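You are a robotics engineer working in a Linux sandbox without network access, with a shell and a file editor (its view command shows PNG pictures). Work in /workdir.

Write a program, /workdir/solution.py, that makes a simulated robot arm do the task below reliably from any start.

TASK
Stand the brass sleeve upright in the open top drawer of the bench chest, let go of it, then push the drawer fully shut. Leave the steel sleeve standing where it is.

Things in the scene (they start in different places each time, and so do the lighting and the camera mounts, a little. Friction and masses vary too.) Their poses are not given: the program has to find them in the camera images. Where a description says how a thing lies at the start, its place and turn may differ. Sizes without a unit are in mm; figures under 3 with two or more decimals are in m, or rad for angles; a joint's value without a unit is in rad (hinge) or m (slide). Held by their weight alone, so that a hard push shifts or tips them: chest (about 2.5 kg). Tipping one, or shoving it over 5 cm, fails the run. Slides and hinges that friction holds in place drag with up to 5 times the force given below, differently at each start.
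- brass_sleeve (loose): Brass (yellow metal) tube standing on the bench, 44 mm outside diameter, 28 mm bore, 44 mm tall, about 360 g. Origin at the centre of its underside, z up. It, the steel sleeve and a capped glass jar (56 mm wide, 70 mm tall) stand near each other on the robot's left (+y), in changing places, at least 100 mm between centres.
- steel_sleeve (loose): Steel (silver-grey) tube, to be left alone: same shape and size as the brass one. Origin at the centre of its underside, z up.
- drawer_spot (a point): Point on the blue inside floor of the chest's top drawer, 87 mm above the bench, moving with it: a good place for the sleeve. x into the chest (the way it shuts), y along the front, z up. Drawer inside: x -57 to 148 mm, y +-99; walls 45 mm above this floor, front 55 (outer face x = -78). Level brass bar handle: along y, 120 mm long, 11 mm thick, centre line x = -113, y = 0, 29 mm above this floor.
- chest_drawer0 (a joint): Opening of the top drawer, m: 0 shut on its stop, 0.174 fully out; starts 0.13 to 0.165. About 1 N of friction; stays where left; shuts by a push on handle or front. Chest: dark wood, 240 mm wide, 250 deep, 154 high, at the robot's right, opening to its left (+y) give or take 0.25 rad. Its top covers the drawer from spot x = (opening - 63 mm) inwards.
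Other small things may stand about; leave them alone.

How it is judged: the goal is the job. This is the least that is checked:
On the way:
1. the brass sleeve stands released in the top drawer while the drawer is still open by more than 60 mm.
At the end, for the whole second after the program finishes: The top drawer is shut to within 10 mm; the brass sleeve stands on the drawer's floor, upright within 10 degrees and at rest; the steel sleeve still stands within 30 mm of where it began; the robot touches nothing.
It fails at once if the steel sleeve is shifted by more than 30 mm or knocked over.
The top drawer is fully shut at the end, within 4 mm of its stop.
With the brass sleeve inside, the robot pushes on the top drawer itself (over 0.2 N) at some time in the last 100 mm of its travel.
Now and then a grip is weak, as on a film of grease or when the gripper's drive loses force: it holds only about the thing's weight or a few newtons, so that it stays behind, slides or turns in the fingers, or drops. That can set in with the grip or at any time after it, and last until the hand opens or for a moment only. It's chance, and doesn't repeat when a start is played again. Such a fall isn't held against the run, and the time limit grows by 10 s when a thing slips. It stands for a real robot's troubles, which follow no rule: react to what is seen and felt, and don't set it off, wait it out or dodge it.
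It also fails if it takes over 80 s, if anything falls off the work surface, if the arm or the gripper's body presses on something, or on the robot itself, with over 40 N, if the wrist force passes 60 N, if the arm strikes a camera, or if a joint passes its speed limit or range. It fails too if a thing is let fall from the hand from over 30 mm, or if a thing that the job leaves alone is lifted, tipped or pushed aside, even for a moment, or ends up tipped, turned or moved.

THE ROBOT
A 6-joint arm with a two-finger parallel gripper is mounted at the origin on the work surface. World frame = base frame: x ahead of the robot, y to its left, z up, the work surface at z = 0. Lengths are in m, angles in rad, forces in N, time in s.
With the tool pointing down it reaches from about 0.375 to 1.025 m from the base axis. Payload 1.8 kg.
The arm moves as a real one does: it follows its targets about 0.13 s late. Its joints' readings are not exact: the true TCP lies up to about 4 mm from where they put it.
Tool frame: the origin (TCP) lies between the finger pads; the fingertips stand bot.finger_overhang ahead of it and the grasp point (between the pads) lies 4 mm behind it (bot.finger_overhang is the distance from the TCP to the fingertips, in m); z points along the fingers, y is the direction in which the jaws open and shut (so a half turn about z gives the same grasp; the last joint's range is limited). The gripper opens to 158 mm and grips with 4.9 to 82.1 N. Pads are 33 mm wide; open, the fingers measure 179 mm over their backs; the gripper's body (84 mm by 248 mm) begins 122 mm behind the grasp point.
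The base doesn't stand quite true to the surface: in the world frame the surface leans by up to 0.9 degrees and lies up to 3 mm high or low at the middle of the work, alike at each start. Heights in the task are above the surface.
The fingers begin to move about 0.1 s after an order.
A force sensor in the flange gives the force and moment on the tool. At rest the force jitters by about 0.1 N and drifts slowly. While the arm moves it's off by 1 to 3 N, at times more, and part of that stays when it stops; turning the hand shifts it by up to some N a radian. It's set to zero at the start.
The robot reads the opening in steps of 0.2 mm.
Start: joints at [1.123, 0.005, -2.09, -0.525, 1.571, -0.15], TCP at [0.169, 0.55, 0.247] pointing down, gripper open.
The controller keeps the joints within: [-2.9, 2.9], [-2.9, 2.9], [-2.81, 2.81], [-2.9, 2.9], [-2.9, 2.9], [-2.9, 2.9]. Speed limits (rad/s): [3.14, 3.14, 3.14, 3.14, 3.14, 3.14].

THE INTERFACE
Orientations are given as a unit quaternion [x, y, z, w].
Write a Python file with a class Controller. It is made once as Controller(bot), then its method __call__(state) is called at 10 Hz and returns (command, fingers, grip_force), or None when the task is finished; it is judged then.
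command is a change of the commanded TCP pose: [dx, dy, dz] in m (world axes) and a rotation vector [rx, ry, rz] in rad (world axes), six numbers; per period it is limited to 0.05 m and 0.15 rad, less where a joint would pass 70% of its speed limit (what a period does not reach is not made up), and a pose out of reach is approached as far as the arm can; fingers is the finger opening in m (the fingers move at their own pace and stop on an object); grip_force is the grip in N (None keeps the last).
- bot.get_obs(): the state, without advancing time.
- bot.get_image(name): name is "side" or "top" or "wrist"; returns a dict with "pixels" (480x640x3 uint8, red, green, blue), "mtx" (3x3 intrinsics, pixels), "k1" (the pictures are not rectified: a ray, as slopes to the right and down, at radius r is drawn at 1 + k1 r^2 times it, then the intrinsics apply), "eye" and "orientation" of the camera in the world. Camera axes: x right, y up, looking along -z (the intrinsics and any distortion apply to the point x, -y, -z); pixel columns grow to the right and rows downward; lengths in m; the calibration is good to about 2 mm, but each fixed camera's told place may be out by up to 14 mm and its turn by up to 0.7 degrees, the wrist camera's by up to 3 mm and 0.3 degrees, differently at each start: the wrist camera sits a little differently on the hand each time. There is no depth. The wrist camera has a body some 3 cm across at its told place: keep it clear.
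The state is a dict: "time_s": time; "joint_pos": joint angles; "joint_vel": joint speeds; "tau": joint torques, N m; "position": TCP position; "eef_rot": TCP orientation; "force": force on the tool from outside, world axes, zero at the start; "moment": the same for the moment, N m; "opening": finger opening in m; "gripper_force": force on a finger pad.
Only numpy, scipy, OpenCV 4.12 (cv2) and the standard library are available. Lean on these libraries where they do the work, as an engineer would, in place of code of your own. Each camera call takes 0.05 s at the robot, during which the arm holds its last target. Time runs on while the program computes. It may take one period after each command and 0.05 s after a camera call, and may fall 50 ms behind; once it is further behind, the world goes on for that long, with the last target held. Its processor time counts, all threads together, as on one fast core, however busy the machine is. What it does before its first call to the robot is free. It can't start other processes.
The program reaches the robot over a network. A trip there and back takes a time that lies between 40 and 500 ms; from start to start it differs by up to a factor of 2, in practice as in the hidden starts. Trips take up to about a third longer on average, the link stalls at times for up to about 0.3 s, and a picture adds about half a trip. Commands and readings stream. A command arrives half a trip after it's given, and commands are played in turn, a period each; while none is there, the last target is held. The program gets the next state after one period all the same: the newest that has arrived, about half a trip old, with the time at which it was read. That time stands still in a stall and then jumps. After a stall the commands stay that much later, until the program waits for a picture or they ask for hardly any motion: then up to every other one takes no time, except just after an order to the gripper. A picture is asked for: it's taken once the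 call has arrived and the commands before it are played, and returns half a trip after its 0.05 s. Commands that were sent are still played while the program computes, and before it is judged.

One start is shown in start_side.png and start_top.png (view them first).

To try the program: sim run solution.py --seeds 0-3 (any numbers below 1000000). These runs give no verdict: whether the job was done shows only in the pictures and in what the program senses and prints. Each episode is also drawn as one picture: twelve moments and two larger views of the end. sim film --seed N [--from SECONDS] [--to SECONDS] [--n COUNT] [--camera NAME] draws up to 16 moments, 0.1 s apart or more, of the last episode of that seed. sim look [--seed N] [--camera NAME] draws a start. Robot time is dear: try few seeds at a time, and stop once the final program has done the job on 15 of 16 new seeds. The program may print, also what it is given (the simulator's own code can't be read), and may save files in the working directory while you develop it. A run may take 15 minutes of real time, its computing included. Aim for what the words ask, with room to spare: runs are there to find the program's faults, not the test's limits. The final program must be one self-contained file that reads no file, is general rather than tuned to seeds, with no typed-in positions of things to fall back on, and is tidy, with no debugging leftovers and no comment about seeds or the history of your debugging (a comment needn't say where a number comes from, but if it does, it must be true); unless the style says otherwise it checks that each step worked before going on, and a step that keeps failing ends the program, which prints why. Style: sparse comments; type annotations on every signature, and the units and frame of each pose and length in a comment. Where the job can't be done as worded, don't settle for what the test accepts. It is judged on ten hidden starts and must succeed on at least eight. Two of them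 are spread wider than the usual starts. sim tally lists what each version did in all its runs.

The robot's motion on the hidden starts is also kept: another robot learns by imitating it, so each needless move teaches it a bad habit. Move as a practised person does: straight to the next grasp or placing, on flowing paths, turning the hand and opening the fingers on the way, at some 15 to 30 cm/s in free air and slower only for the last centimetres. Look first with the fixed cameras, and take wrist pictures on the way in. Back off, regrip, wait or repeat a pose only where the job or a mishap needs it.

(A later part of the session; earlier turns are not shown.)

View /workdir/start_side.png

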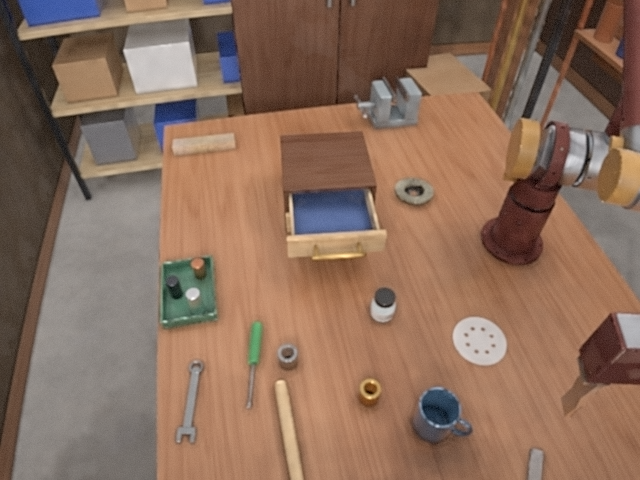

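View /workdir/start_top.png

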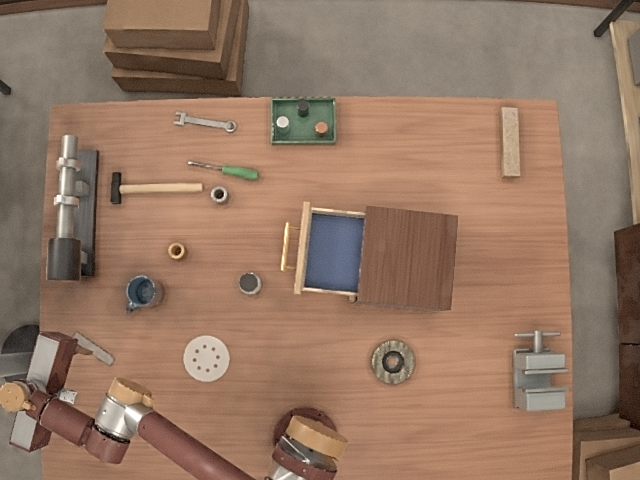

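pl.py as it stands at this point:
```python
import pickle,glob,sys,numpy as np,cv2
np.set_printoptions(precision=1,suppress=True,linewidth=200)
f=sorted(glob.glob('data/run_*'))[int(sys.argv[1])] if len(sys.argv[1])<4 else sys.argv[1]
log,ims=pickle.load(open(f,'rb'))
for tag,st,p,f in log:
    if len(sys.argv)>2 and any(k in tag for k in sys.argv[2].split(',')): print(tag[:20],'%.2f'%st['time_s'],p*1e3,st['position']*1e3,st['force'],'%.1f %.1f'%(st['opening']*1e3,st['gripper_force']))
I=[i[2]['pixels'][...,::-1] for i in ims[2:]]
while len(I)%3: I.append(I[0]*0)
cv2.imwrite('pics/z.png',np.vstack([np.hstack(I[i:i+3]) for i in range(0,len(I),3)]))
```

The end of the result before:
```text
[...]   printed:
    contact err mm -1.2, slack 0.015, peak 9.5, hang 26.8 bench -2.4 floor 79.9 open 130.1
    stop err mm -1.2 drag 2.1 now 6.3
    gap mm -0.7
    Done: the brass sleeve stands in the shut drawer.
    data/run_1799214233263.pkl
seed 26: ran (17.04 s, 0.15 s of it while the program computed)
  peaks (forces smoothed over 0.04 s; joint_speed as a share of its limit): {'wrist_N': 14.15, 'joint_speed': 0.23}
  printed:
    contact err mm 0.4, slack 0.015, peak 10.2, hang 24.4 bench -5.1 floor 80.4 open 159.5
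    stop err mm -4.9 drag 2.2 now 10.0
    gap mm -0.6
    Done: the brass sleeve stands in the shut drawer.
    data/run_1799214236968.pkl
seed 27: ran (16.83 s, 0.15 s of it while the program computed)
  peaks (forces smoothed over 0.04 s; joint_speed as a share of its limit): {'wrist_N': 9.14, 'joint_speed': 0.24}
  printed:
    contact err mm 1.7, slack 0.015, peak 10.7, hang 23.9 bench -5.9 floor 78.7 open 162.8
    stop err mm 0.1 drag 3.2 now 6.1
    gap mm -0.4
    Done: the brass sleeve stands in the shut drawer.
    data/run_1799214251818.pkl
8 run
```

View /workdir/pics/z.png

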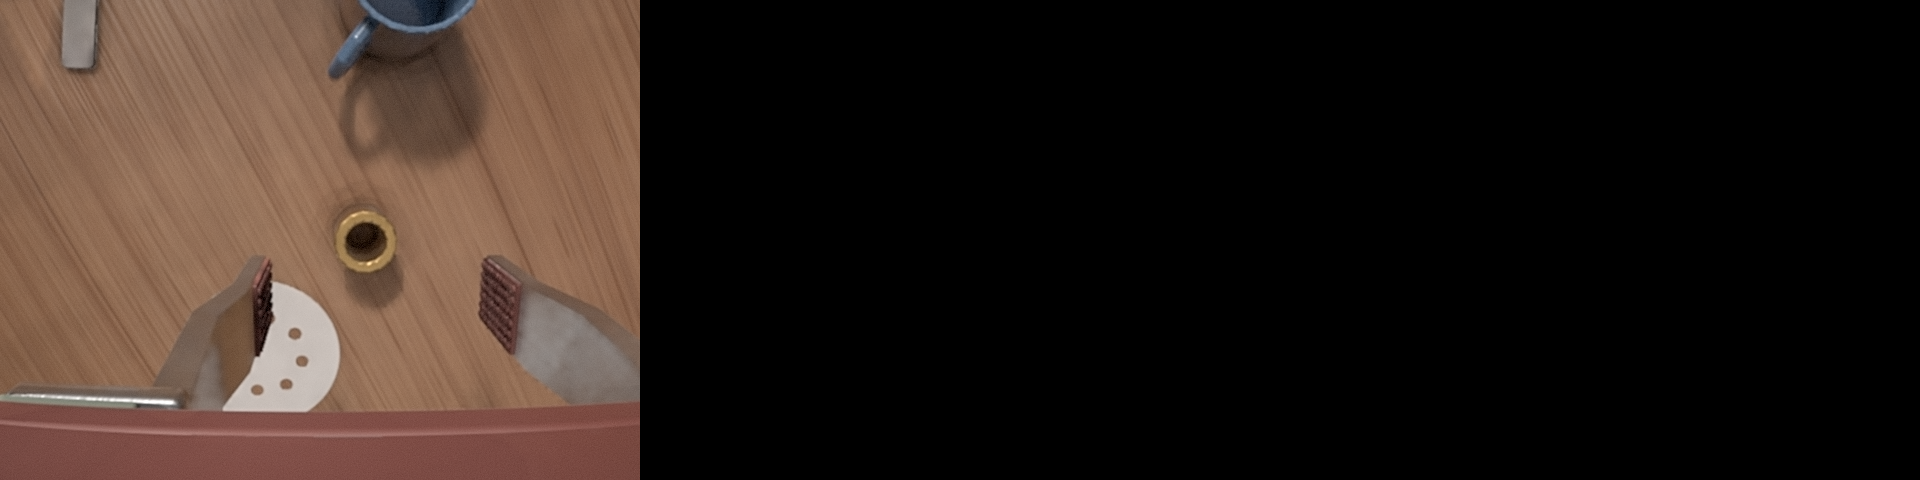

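```bash
cd /workdir; python3 pl.py data/run_1799214234850.pkl shut,back | tail -62;  python3 pl.py data/run_1799214236968.pkl shut,back | tail -16; python3 pl.py data/run_1799214248367.pkl hold,place,travel | head -75
```

View /workdir/pics/z.png

```text
shut_drawer/glide 11.38 [ 512.6 -124.1  158.8] [ 512.2 -162.3  100. ] [ 0.7 -0.9 -0. ] 69.9 0.0
shut_drawer/glide 11.48 [ 512.3 -103.3  164.6] [ 508.2 -160.2  102.6] [-0.8 -1.  -1.9] 69.9 0.0
shut_drawer/glide 11.59 [512.  -76.1 165.3] [ 507.9 -156.1  116.1] [-0.5 -0.5 -1. ] 69.9 0.0
shut_drawer/glide 11.69 [511.6 -47.3 164.9] [ 508.9 -148.3  133.3] [-0.2 -2.  -0.4] 69.9 0.0
shut_drawer/glide 11.78 [511.2 -18.8 160.6] [ 509.9 -136.6  147.5] [-0.1 -2.5 -0.8] 69.9 0.0
shut_drawer/glide 11.88 [510.9   4.8 151.2] [ 510.  -120.7  156.8] [-0.6 -1.3  0.4] 69.9 0.0
shut_drawer/glide 11.98 [510.6  21.2 138.6] [512.8 -99.2 164.3] [ 0.1 -3.2  0.5] 69.9 0.0
shut_drawer/glide 12.08 [510.5  29.4 127.5] [513.  -72.2 165.4] [-0.9 -1.2 -0.4] 69.9 0.0
shut_drawer/glide 12.18 [510.5  29.2 118.3] [511.4 -43.3 162.8] [ 0.4 -1.4  0.3] 69.9 0.0
shut_drawer/glide 12.28 [510.7  20.6 110.9] [510.1 -16.3 158.2] [-1.4  0.5 -0.2] 69.9 0.0
shut_drawer/glide 12.39 [510.7  13.7 107.3] [511.3   6.3 149. ] [-1.2 -0.1  0.5] 69.9 0.0
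shut_drawer/glide 12.48 [510.8   8.  105.7] [509.8  19.4 137.3] [-0.5 -0.2 -1.1] 69.9 0.0
shut_drawer/glide 12.58 [510.9   2.1 105.3] [509.7  25.5 126.6] [-0.2 -0.1 -0.3] 69.9 0.0
shut_drawer/glide 12.68 [511.   -3.9 105.3] [509.9  24.7 117.8] [-0.9 -0.5 -0.1] 69.9 0.0
shut_drawer/glide 12.78 [511.1  -9.9 105.3] [510.   19.5 111. ] [-0.4 -1.5 -0.9] 69.9 0.0
shut_drawer/glide 12.89 [511.2 -16.9 105.3] [510.4  12.9 107.2] [-1.1  0.  -0.8] 69.9 0.0
shut_drawer/glide 12.98 [511.3 -26.8 105.3] [510.7   7.1 105.8] [-0.5 -0.3 -0.7] 69.9 0.0
shut_drawer/glide 13.07 [511.4 -36.7 105.3] [510.9   1.3 105.4] [-0.6 -0.6 -0.2] 69.9 0.0
shut_drawer/glide 13.18 [511.6 -46.7 105.3] [511.1  -3.9 105.2] [-1.9  2.2  1.4] 69.9 1.4
shut_drawer/glide 13.28 [511.7 -56.6 105.3] [511.2  -8.4 105.1] [-1.7  4.6  2.9] 69.9 2.5
shut_drawer/glide 13.38 [511.8 -66.5 105.3] [511.1 -17.5 104.9] [-1.4  4.6  4. ] 69.9 2.3
shut_drawer/glide 13.49 [512.  -76.5 105.3] [510.9 -28.6 104.7] [0.9 3.5 3.5] 69.9 2.1
shut_drawer/glide 13.58 [512.1 -86.4 105.3] [509.9 -38.3 103.8] [-0.3  3.4  2.6] 69.9 2.1
shut_drawer/glide 13.69 [512.3 -96.4 105.3] [509.8 -49.6 103.6] [-1.2  3.9  2. ] 69.9 2.2
shut_drawer/glide 13.79 [ 512.4 -106.3  105.3] [510.  -60.2 103.6] [-2.3  3.2  3.2] 69.9 2.1
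shut_drawer/glide 13.89 [ 512.5 -116.3  105.3] [510.4 -70.2 103.6] [-2.5  3.5  0.8] 69.9 2.2
shut_drawer/glide 13.98 [ 512.7 -125.5  105.3] [510.7 -79.4 103.7] [-2.5  3.2 -1.4] 69.9 2.1
shut_drawer/glide 14.08 [ 512.7 -129.8  105.3] [510.9 -89.2 103.7] [-2.6  4.  -2.3] 69.9 2.2
shut_drawer/glide 14.18 [ 512.8 -133.3  105.3] [511.1 -98.3 103.8] [-1.6  3.7 -2.9] 69.9 2.2
shut_drawer/glide 14.29 [ 512.8 -136.8  105.3] [ 511.3 -109.8  103.8] [-1.9  5.3 -4.6] 69.9 2.2
shut_drawer/glide 14.39 [ 512.9 -140.3  105.3] [ 511.7 -119.8  104.2] [-1.6  4.  -3.1] 69.9 2.1
shut_drawer/glide 14.49 [ 512.9 -143.7  105.3] [ 512.3 -127.7  104.9] [-1.9  2.2 -3.4] 69.9 1.8
shut_drawer/glide 14.58 [ 512.9 -147.2  105.3] [ 512.4 -131.4  104.9] [-1.8  3.2 -3.3] 69.9 2.0
shut_drawer/glide 14.68 [ 513.  -150.3  105.3] [ 512.4 -134.9  104.9] [-2.3  3.7 -3.2] 69.9 2.0
shut_drawer/glide 14.79 [ 513.  -152.   105.3] [ 512.4 -138.5  104.8] [-2.5  3.8 -2.6] 69.9 2.0
shut_drawer/creep 14.88 [ 513.  -152.   105.3] [ 512.4 -141.7  104.8] [-2.2  3.7 -2.1] 69.9 2.0
shut_drawer/creep 14.98 [ 513.  -152.   105.3] [ 512.4 -145.3  104.8] [-2.3  3.8 -2.7] 69.9 2.0
shut_drawer/creep 15.08 [ 513.  -152.9  105.3] [ 512.4 -148.7  104.7] [-2.   3.6 -2.5] 69.9 2.0
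shut_drawer/creep 15.19 [ 513.  -153.8  105.3] [ 512.4 -151.5  104.7] [-1.9  3.3 -2.7] 69.9 1.9
shut_drawer/creep 15.28 [ 513.1 -154.7  105.3] [ 512.4 -152.6  104.7] [-2.2  3.3 -2.2] 69.9 1.9
shut_drawer/creep 15.39 [ 513.1 -155.6  105.3] [ 512.4 -152.6  104.7] [-2.6  3.2 -2.2] 70.1 1.8
shut_drawer/creep 15.48 [ 513.1 -156.5  105.3] [ 512.5 -152.6  104.7] [-2.8  4.  -1.9] 70.1 2.0
shut_drawer/creep 15.59 [ 513.1 -157.4  105.3] [ 512.5 -153.4  104.7] [-2.4  3.7 -2. ] 70.1 2.0
shut_drawer/creep 15.69 [ 513.1 -158.3  105.3] [ 512.7 -154.4  104.8] [-2.5  3.6 -2.4] 70.1 2.0
shut_drawer/creep 15.78 [ 513.1 -159.2  105.3] [ 513.  -154.6  104.8] [-2.5  4.  -2.2] 69.9 2.4
shut_drawer/creep 15.88 [ 513.1 -160.1  105.3] [ 513.3 -155.2  104.8] [-2.   4.5 -2.4] 69.9 2.6
shut_drawer/creep 15.98 [ 513.1 -161.   105.3] [ 513.5 -155.9  104.9] [-1.4  4.4 -2.8] 69.9 2.6
shut_drawer/creep 16.09 [ 513.1 -161.9  105.3] [ 513.6 -156.9  104.9] [-1.7  4.2 -3. ] 69.9 2.6
shut_drawer/creep 16.18 [ 513.2 -162.8  105.3] [ 513.6 -157.8  104.9] [-1.5  4.2 -3.2] 69.9 2.6
shut_drawer/creep 16.28 [ 513.2 -163.7  105.3] [ 513.7 -158.7  104.9] [-1.2  4.2 -3.8] 69.9 2.6
shut_drawer/creep 16.38 [ 513.2 -164.   105.3] [ 513.6 -159.5  104.9] [-1.5  4.3 -3.3] 69.9 2.6
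shut_drawer/creep 16.48 [ 513.2 -164.   105.3] [ 513.6 -160.4  104.9] [-1.1  4.3 -3.5] 69.9 2.6
shut_drawer/creep 16.57 [ 513.2 -164.   105.3] [ 513.6 -161.3  104.9] [-1.3  3.9 -3. ] 69.9 2.6
shut_drawer/creep 16.68 [ 513.2 -164.   105.3] [ 513.6 -162.2  104.9] [-1.4  4.5 -3.2] 69.9 2.6
shut_drawer/creep 16.78 [ 513.2 -164.   105.3] [ 513.6 -163.   104.9] [-1.1  4.2 -3.5] 69.9 2.5
back_off/glide 16.88 [ 513.1 -161.3  105.3] [ 513.6 -163.2  104.9] [-0.8  4.4 -3.2] 69.9 2.5
back_off/glide 16.98 [ 513.  -153.4  106.6] [ 513.6 -163.2  104.9] [-0.8  4.5 -3.4] 69.9 2.6
back_off/glide 17.08 [ 512.9 -144.2  112.3] [ 513.6 -163.2  104.9] [-0.6  4.8 -3.2] 69.9 2.7
back_off/glide 17.19 [ 512.8 -136.7  122.7] [ 513.6 -163.2  104.9] [-0.5  4.9 -3.1] 69.9 2.7
back_off/glide 17.29 [ 512.7 -131.8  134.9] [ 513.6 -163.2  104.9] [-0.8  4.7 -3.2] 69.9 2.7
back_off/glide 17.38 [ 512.7 -129.6  142.7] [ 513.6 -163.1  105. ] [ 0.   1.8 -4.1] 69.9 1.4
back_off/glide 17.49 [ 512.7 -129.   145.3] [ 514.6 -158.5  110. ] [ 0.4 -2.2  0.1] 69.9 0.0
shut_drawer/glide 13.67 [ 446.8 -216.9  107.4] [ 444.  -185.2  107.8] [-1.8  2.  -2.5] 69.9 0.9
shut_drawer/glide 13.77 [ 447.2 -220.4  107.4] [ 445.  -195.   107.7] [-0.6  2.2 -2.2] 69.9 0.9
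shut_drawer/glide 13.87 [ 447.6 -223.9  107.4] [ 446.  -204.7  107.7] [-0.4  1.4 -1.7] 69.9 0.8
shut_drawer/glide 13.97 [ 448.  -227.3  107.4] [ 446.7 -212.   107.6] [ 0.1  1.6 -1.4] 69.9 0.7
shut_drawer/glide 14.07 [ 448.4 -230.8  107.4] [ 447.1 -216.3  107.6] [-0.2  1.7 -0.6] 69.9 0.7
shut_drawer/glide 14.17 [ 448.7 -233.7  107.4] [ 447.5 -219.6  107.5] [0.6 2.3 0.1] 69.9 0.8
shut_drawer/glide 14.27 [ 448.9 -235.4  107.4] [ 447.8 -223.   107.5] [0.4 2.9 0. ] 69.9 0.8
shut_drawer/creep 14.37 [ 448.9 -235.4  107.4] [ 448.2 -226.4  107.4] [0.  2.  0.4] 69.9 0.8
shut_drawer/creep 14.47 [ 448.9 -235.4  107.4] [ 448.5 -229.8  107.4] [-0.4  1.5  0.9] 69.9 0.7
back_off/glide 14.57 [ 448.6 -232.8  107.4] [ 449.  -230.5  106.8] [-5.3  9.5  9. ] 69.9 4.8
back_off/glide 14.67 [ 447.7 -224.9  108.7] [ 449.9 -231.5  106.8] [-2.7 10.6  8.3] 69.9 5.5
back_off/glide 14.77 [ 446.7 -215.8  114.5] [ 450.1 -232.1  106.8] [-2.1 10.8  8.3] 69.9 5.5
back_off/glide 14.87 [ 445.9 -208.3  124.9] [ 450.1 -232.1  106.8] [-2.2 11.   8.6] 69.9 5.6
back_off/glide 14.97 [ 445.3 -203.4  137.1] [ 450.1 -232.1  106.8] [-2.4 10.9  8.5] 69.9 5.6
back_off/glide 15.07 [ 445.1 -201.3  144.8] [ 448.8 -231.8  107.5] [ 2.6  0.5 -2. ] 69.9 0.5
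back_off/glide 15.17 [ 445.  -200.7  147.4] [ 446.3 -224.7  111. ] [ 1.1  1.  -0.8] 69.9 0.0
close_on_sleeve/hold 4.69 [546.4 289.4  20.3] [548.3 289.6  43.1] [ 0.3 -0.5 -0.1] 69.9 0.0
close_on_sleeve/hold 4.69 [546.4 289.4  20.3] [548.3 289.6  43.1] [ 0.3 -0.5 -0.1] 69.9 0.0
close_on_sleeve/hold 4.69 [546.4 289.4  20.3] [548.3 289.6  43.1] [ 0.3 -0.5 -0.1] 69.9 0.0
close_on_sleeve/hold 5.03 [546.4 289.4  20.3] [546.3 288.7  23.9] [ 0.4 -0.6 -0.3] 69.9 0.0
close_on_sleeve/hold 5.12 [546.4 289.4  20.3] [546.2 288.9  23. ] [-0.2  0.1 -0.3] 69.9 0.0
close_on_sleeve/hold 5.22 [546.4 289.4  20.3] [547.3 289.2  23.3] [ 0.5 -0.1  0.4] 69.9 0.0
close_on_sleeve/hold 5.32 [546.4 289.4  20.3] [546.6 288.9  20.8] [ 0.1 -0.2 -1. ] 68.8 0.0
close_on_sleeve/hold 5.42 [546.4 289.4  20.3] [546.1 288.9  19.8] [ 0.2 -0.3  0. ] 47.0 0.0
place/glide 5.53 [546.4 289.4  23.9] [546.1 288.9  19.7] [ 0.  -0.2  0.3] 43.6 15.0
place/glide 5.60 [546.4 289.4  33.8] [546.1 288.9  19.7] [ 0.2 -0.3 -0.2] 43.6 15.0
place/glide 5.72 [546.4 289.4  50.6] [546.2 288.9  19.7] [-0.2 -1.  -0. ] 42.7 10.6
place/glide 5.83 [546.4 289.3  74.2] [546.2 288.9  19.7] [-0.3 -0.7 -0.1] 42.7 10.5
place/glide 5.92 [546.1 287.1 102.3] [546.2 288.9  19.7] [-0.4 -0.9 -0. ] 42.7 10.5
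place/glide 6.03 [545.1 280.3 129.9] [546.2 288.9  19.7] [-0.3 -1.  -0. ] 42.7 10.5
place/glide 6.11 [543.4 268.3 154.1] [545.7 288.4  20.8] [ 0.1 -0.4 -2.6] 42.7 10.5
place/glide 6.22 [541.  251.7 172.8] [544.3 287.9  31.6] [ 0.5  0.1 -2. ] 42.7 10.5
place/glide 6.33 [538.  230.  186.8] [542.5 287.1  47.6] [ 0.7 -0.5 -1.9] 42.4 10.4
place/glide 6.42 [536.1 217.  195.2] [541.9 287.2  70.5] [-0.7  0.6 -2. ] 31.8 0.0
place/glide 6.53 [535.3 211.6 198.7] [542.3 286.3  98.7] [-0.   0.6 -0.6] 30.2 0.0
travel/glide 6.62 [535.6 214.7 198.8] [541.9 280.5 124. ] [ 0.2 -0.6  0.7] 30.0 0.0
travel/glide 6.72 [536.5 224.  199. ] [540.5 269.4 148.6] [-0.1  0.9  0.8] 30.0 0.0
travel/glide 6.83 [538.  239.4 199.3] [539.9 252.2 171. ] [-0.3  0.5  0.5] 30.0 0.0
travel/glide 6.92 [539.9 259.4 199.7] [539.7 233.4 187.5] [ 1.  -1.8  1.5] 30.0 0.0
travel/glide 7.01 [541.3 274.8 200. ] [537.1 222.  194.2] [ 0.1 -2.1  0.4] 30.0 0.0
travel/glide 7.12 [542.2 284.1 200.2] [535.7 214.6 198.1] [-0.3 -2.5  0.6] 31.1 0.0
travel/glide 7.22 [542.5 287.1 200.3] [533.7 214.8 196.9] [-0.8 -1.  -1. ] 55.4 0.0
close_on_sleeve/hold 9.38 [544.6 289.9  20.3] [545.9 289.8  41.8] [ 0.9 -0.9  0.4] 69.9 0.0
close_on_sleeve/hold 9.47 [544.6 289.9  20.3] [545.4 289.7  36. ] [ 1.  -0.5  0.6] 69.9 0.0
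close_on_sleeve/hold 9.58 [544.6 289.9  20.3] [545.1 289.5  29.7] [ 0.3 -0.9  0.7] 69.9 0.0
close_on_sleeve/hold 9.68 [544.6 289.9  20.3] [544.7 289.4  24.4] [ 0.5 -0.3 -0.4] 69.9 0.0
close_on_sleeve/hold 9.76 [544.6 289.9  20.3] [544.2 289.2  20.8] [ 0.1 -0.9 -0.2] 69.9 0.0
close_on_sleeve/hold 9.88 [544.6 289.9  20.3] [544.2 289.7  19.8] [ 0.4 -0.5  0.2] 49.3 0.0
place/glide 9.98 [544.6 289.9  23.9] [544.2 289.9  19.8] [ 0.5 -0.6 -0.9] 43.8 15.0
place/glide 10.06 [544.6 289.9  33.8] [544.2 289.9  19.8] [ 0.8 -0.8 -0.6] 43.8 15.0
place/glide 10.18 [544.6 289.9  50.6] [544.3 290.   19.9] [ 0.4 -0.2  0.1] 42.7 10.4
place/glide 10.28 [544.6 289.8  74.2] [544.3 290.   19.9] [ 0.3 -0.5  0.1] 42.7 10.2
place/glide 10.38 [544.3 287.6 102.4] [544.3 290.   19.9] [ 0.2 -0.6 -0.1] 42.7 10.2
place/glide 10.48 [543.4 280.8 129.9] [543.7 289.5  20.9] [ 0.9 -0.2 -2.9] 42.7 10.2
place/glide 10.57 [541.7 268.8 154.1] [542.7 289.3  28.6] [ 0.6 -0.5 -2.7] 42.7 10.2
place/glide 10.68 [539.3 252.1 172.8] [541.1 288.6  43.3] [ 1.1 -0.3 -2.5] 42.7 10.2
place/glide 10.78 [537.9 242.1 184.1] [539.4 288.3  66. ] [-0.6 -0.8 -0.6] 32.5 0.0
place/glide 10.88 [537.4 238.  188.8] [539.8 288.2  93.8] [-0.2 -0.4  0. ] 30.4 0.0
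travel/glide 10.97 [537.6 240.8 189.4] [538.8 284.8 119.4] [-0.6  0.7 -0.5] 30.0 0.0
travel/glide 11.07 [538.2 249.2 191.3] [537.6 274.5 144.6] [1.1 1.3 0.4] 30.0 0.0
travel/glide 11.18 [539.2 263.3 194.5] [536.6 260.1 165.4] [ 0.3 -1.9  0.4] 30.0 0.0
travel/glide 11.28 [540.3 277.3 197.7] [536.3 248.9 181. ] [ 0.5 -1.8  1.5] 30.0 0.0
travel/glide 11.38 [540.9 285.8 199.6] [535.1 242.8 185.9] [-0.  -2.2  0.8] 30.0 0.0
travel/glide 11.47 [541.1 288.6 200.3] [533.5 242.2 185.7] [-0.3 -0.2 -1.8] 48.6 0.0
close_on_sleeve/hold 13.57 [541.7 290.9  20.3] [542.8 291.3  40.9] [ 0.1 -0.8  0.3] 69.9 0.0
close_on_sleeve/hold 13.66 [541.7 290.9  20.3] [542.2 291.1  35.5] [ 0.  -0.8  0.5] 69.9 0.0
close_on_sleeve/hold 13.77 [541.7 290.9  20.3] [541.9 290.9  29.1] [ 0.1  0.2 -0.3] 69.9 0.0
close_on_sleeve/hold 13.87 [541.7 290.9  20.3] [541.4 290.8  23.5] [-0.   0.1 -0.3] 69.9 0.0
close_on_sleeve/hold 13.97 [541.7 290.9  20.3] [541.  290.6  20. ] [ 0.2 -0.8 -0.2] 68.8 0.0
close_on_sleeve/hold 14.07 [541.7 290.9  20.3] [541.4 290.8  19.8] [-0.  -0.8 -0.1] 47.0 0.0
place/glide 14.16 [541.7 290.9  23.9] [541.4 290.7  19.8] [ 0.1 -0.5 -1.2] 42.7 15.0
place/glide 14.27 [541.7 290.9  33.8] [541.4 290.8  19.8] [-0.1 -0.9 -0.5] 42.7 15.0
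place/glide 14.37 [541.7 290.9  50.7] [541.4 290.8  19.8] [ 0.1 -0.8 -0.7] 42.7 15.0
place/glide 14.46 [541.7 290.8  74.3] [541.4 290.8  19.8] [ 0.2 -0.7 -0.9] 42.7 15.0
place/glide 14.57 [541.4 288.6 102.5] [541.4 290.8  19.8] [-0.  -0.8 -0.5] 42.7 15.0
place/glide 14.64 [540.5 281.8 130. ] [540.8 290.5  20. ] [ 1.4 -0.3 -4.3] 42.7 14.9
place/glide 14.76 [538.9 269.7 154.2] [538.9 289.8  28.8] [ 0.2  0.2 -5. ] 42.7 14.9
place/glide 14.87 [536.6 253.  172.9] [537.3 289.1  45.8] [-0.2 -0.9 -4.1] 42.7 14.9
place/glide 14.97 [533.7 231.3 186.9] [535.7 288.5  67.2] [-0.2  0.1 -4.6] 42.7 14.9
place/glide 15.06 [530.1 204.7 195.9] [536.  288.6  92.9] [ 0.7  0.3 -3.4] 42.7 14.9
place/glide 15.17 [526.3 176.8 199.7] [535.  284.  123.2] [ 1.5  1.7 -3.6] 42.7 14.9
place/glide 15.27 [522.5 148.6 200.3] [533.7 272.9 147.6] [ 0.3  0.3 -2.5] 42.7 14.9
place/glide 15.37 [518.7 120.3 200.3] [532.9 257.2 168.2] [ 0.1  1.7 -3.2] 42.7 14.9
place/glide 15.47 [514.9  92.1 200.3] [533.1 236.6 185.7] [ 0.4  0.4 -0.8] 42.7 14.9
place/glide 15.56 [511.   63.9 200.3] [529.5 212.8 193.8] [-0.5 -0.3 -2.3] 42.7 14.9
place/glide 15.66 [507.2  35.7 200.3] [525.6 185.2 198.5] [ 0.2 -0.3 -2.7] 42.7 14.9
place/glide 15.77 [503.4   7.4 200.3] [521.5 154.6 199.8] [ 0.7 -0.4 -2.6] 42.7 14.9
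place/glide 15.87 [499.6 -20.8 200.3] [517.5 126.4 199.7] [-0.1  0.7 -2.3] 42.7 14.9
place/glide 15.96 [495.8 -49.  200.3] [514.2 100.5 199.8] [-0.4 -0.7 -2.6] 42.7 14.9
place/glide 16.07 [491.9 -77.2 200.3] [510.4  69.9 199.9] [ 0.2  0.3 -2.4] 42.7 14.9
place/glide 16.15 [ 488.1 -105.4  200.3] [507.4  46.4 200. ] [-1.2 -0.8 -2.7] 42.7 14.9
```

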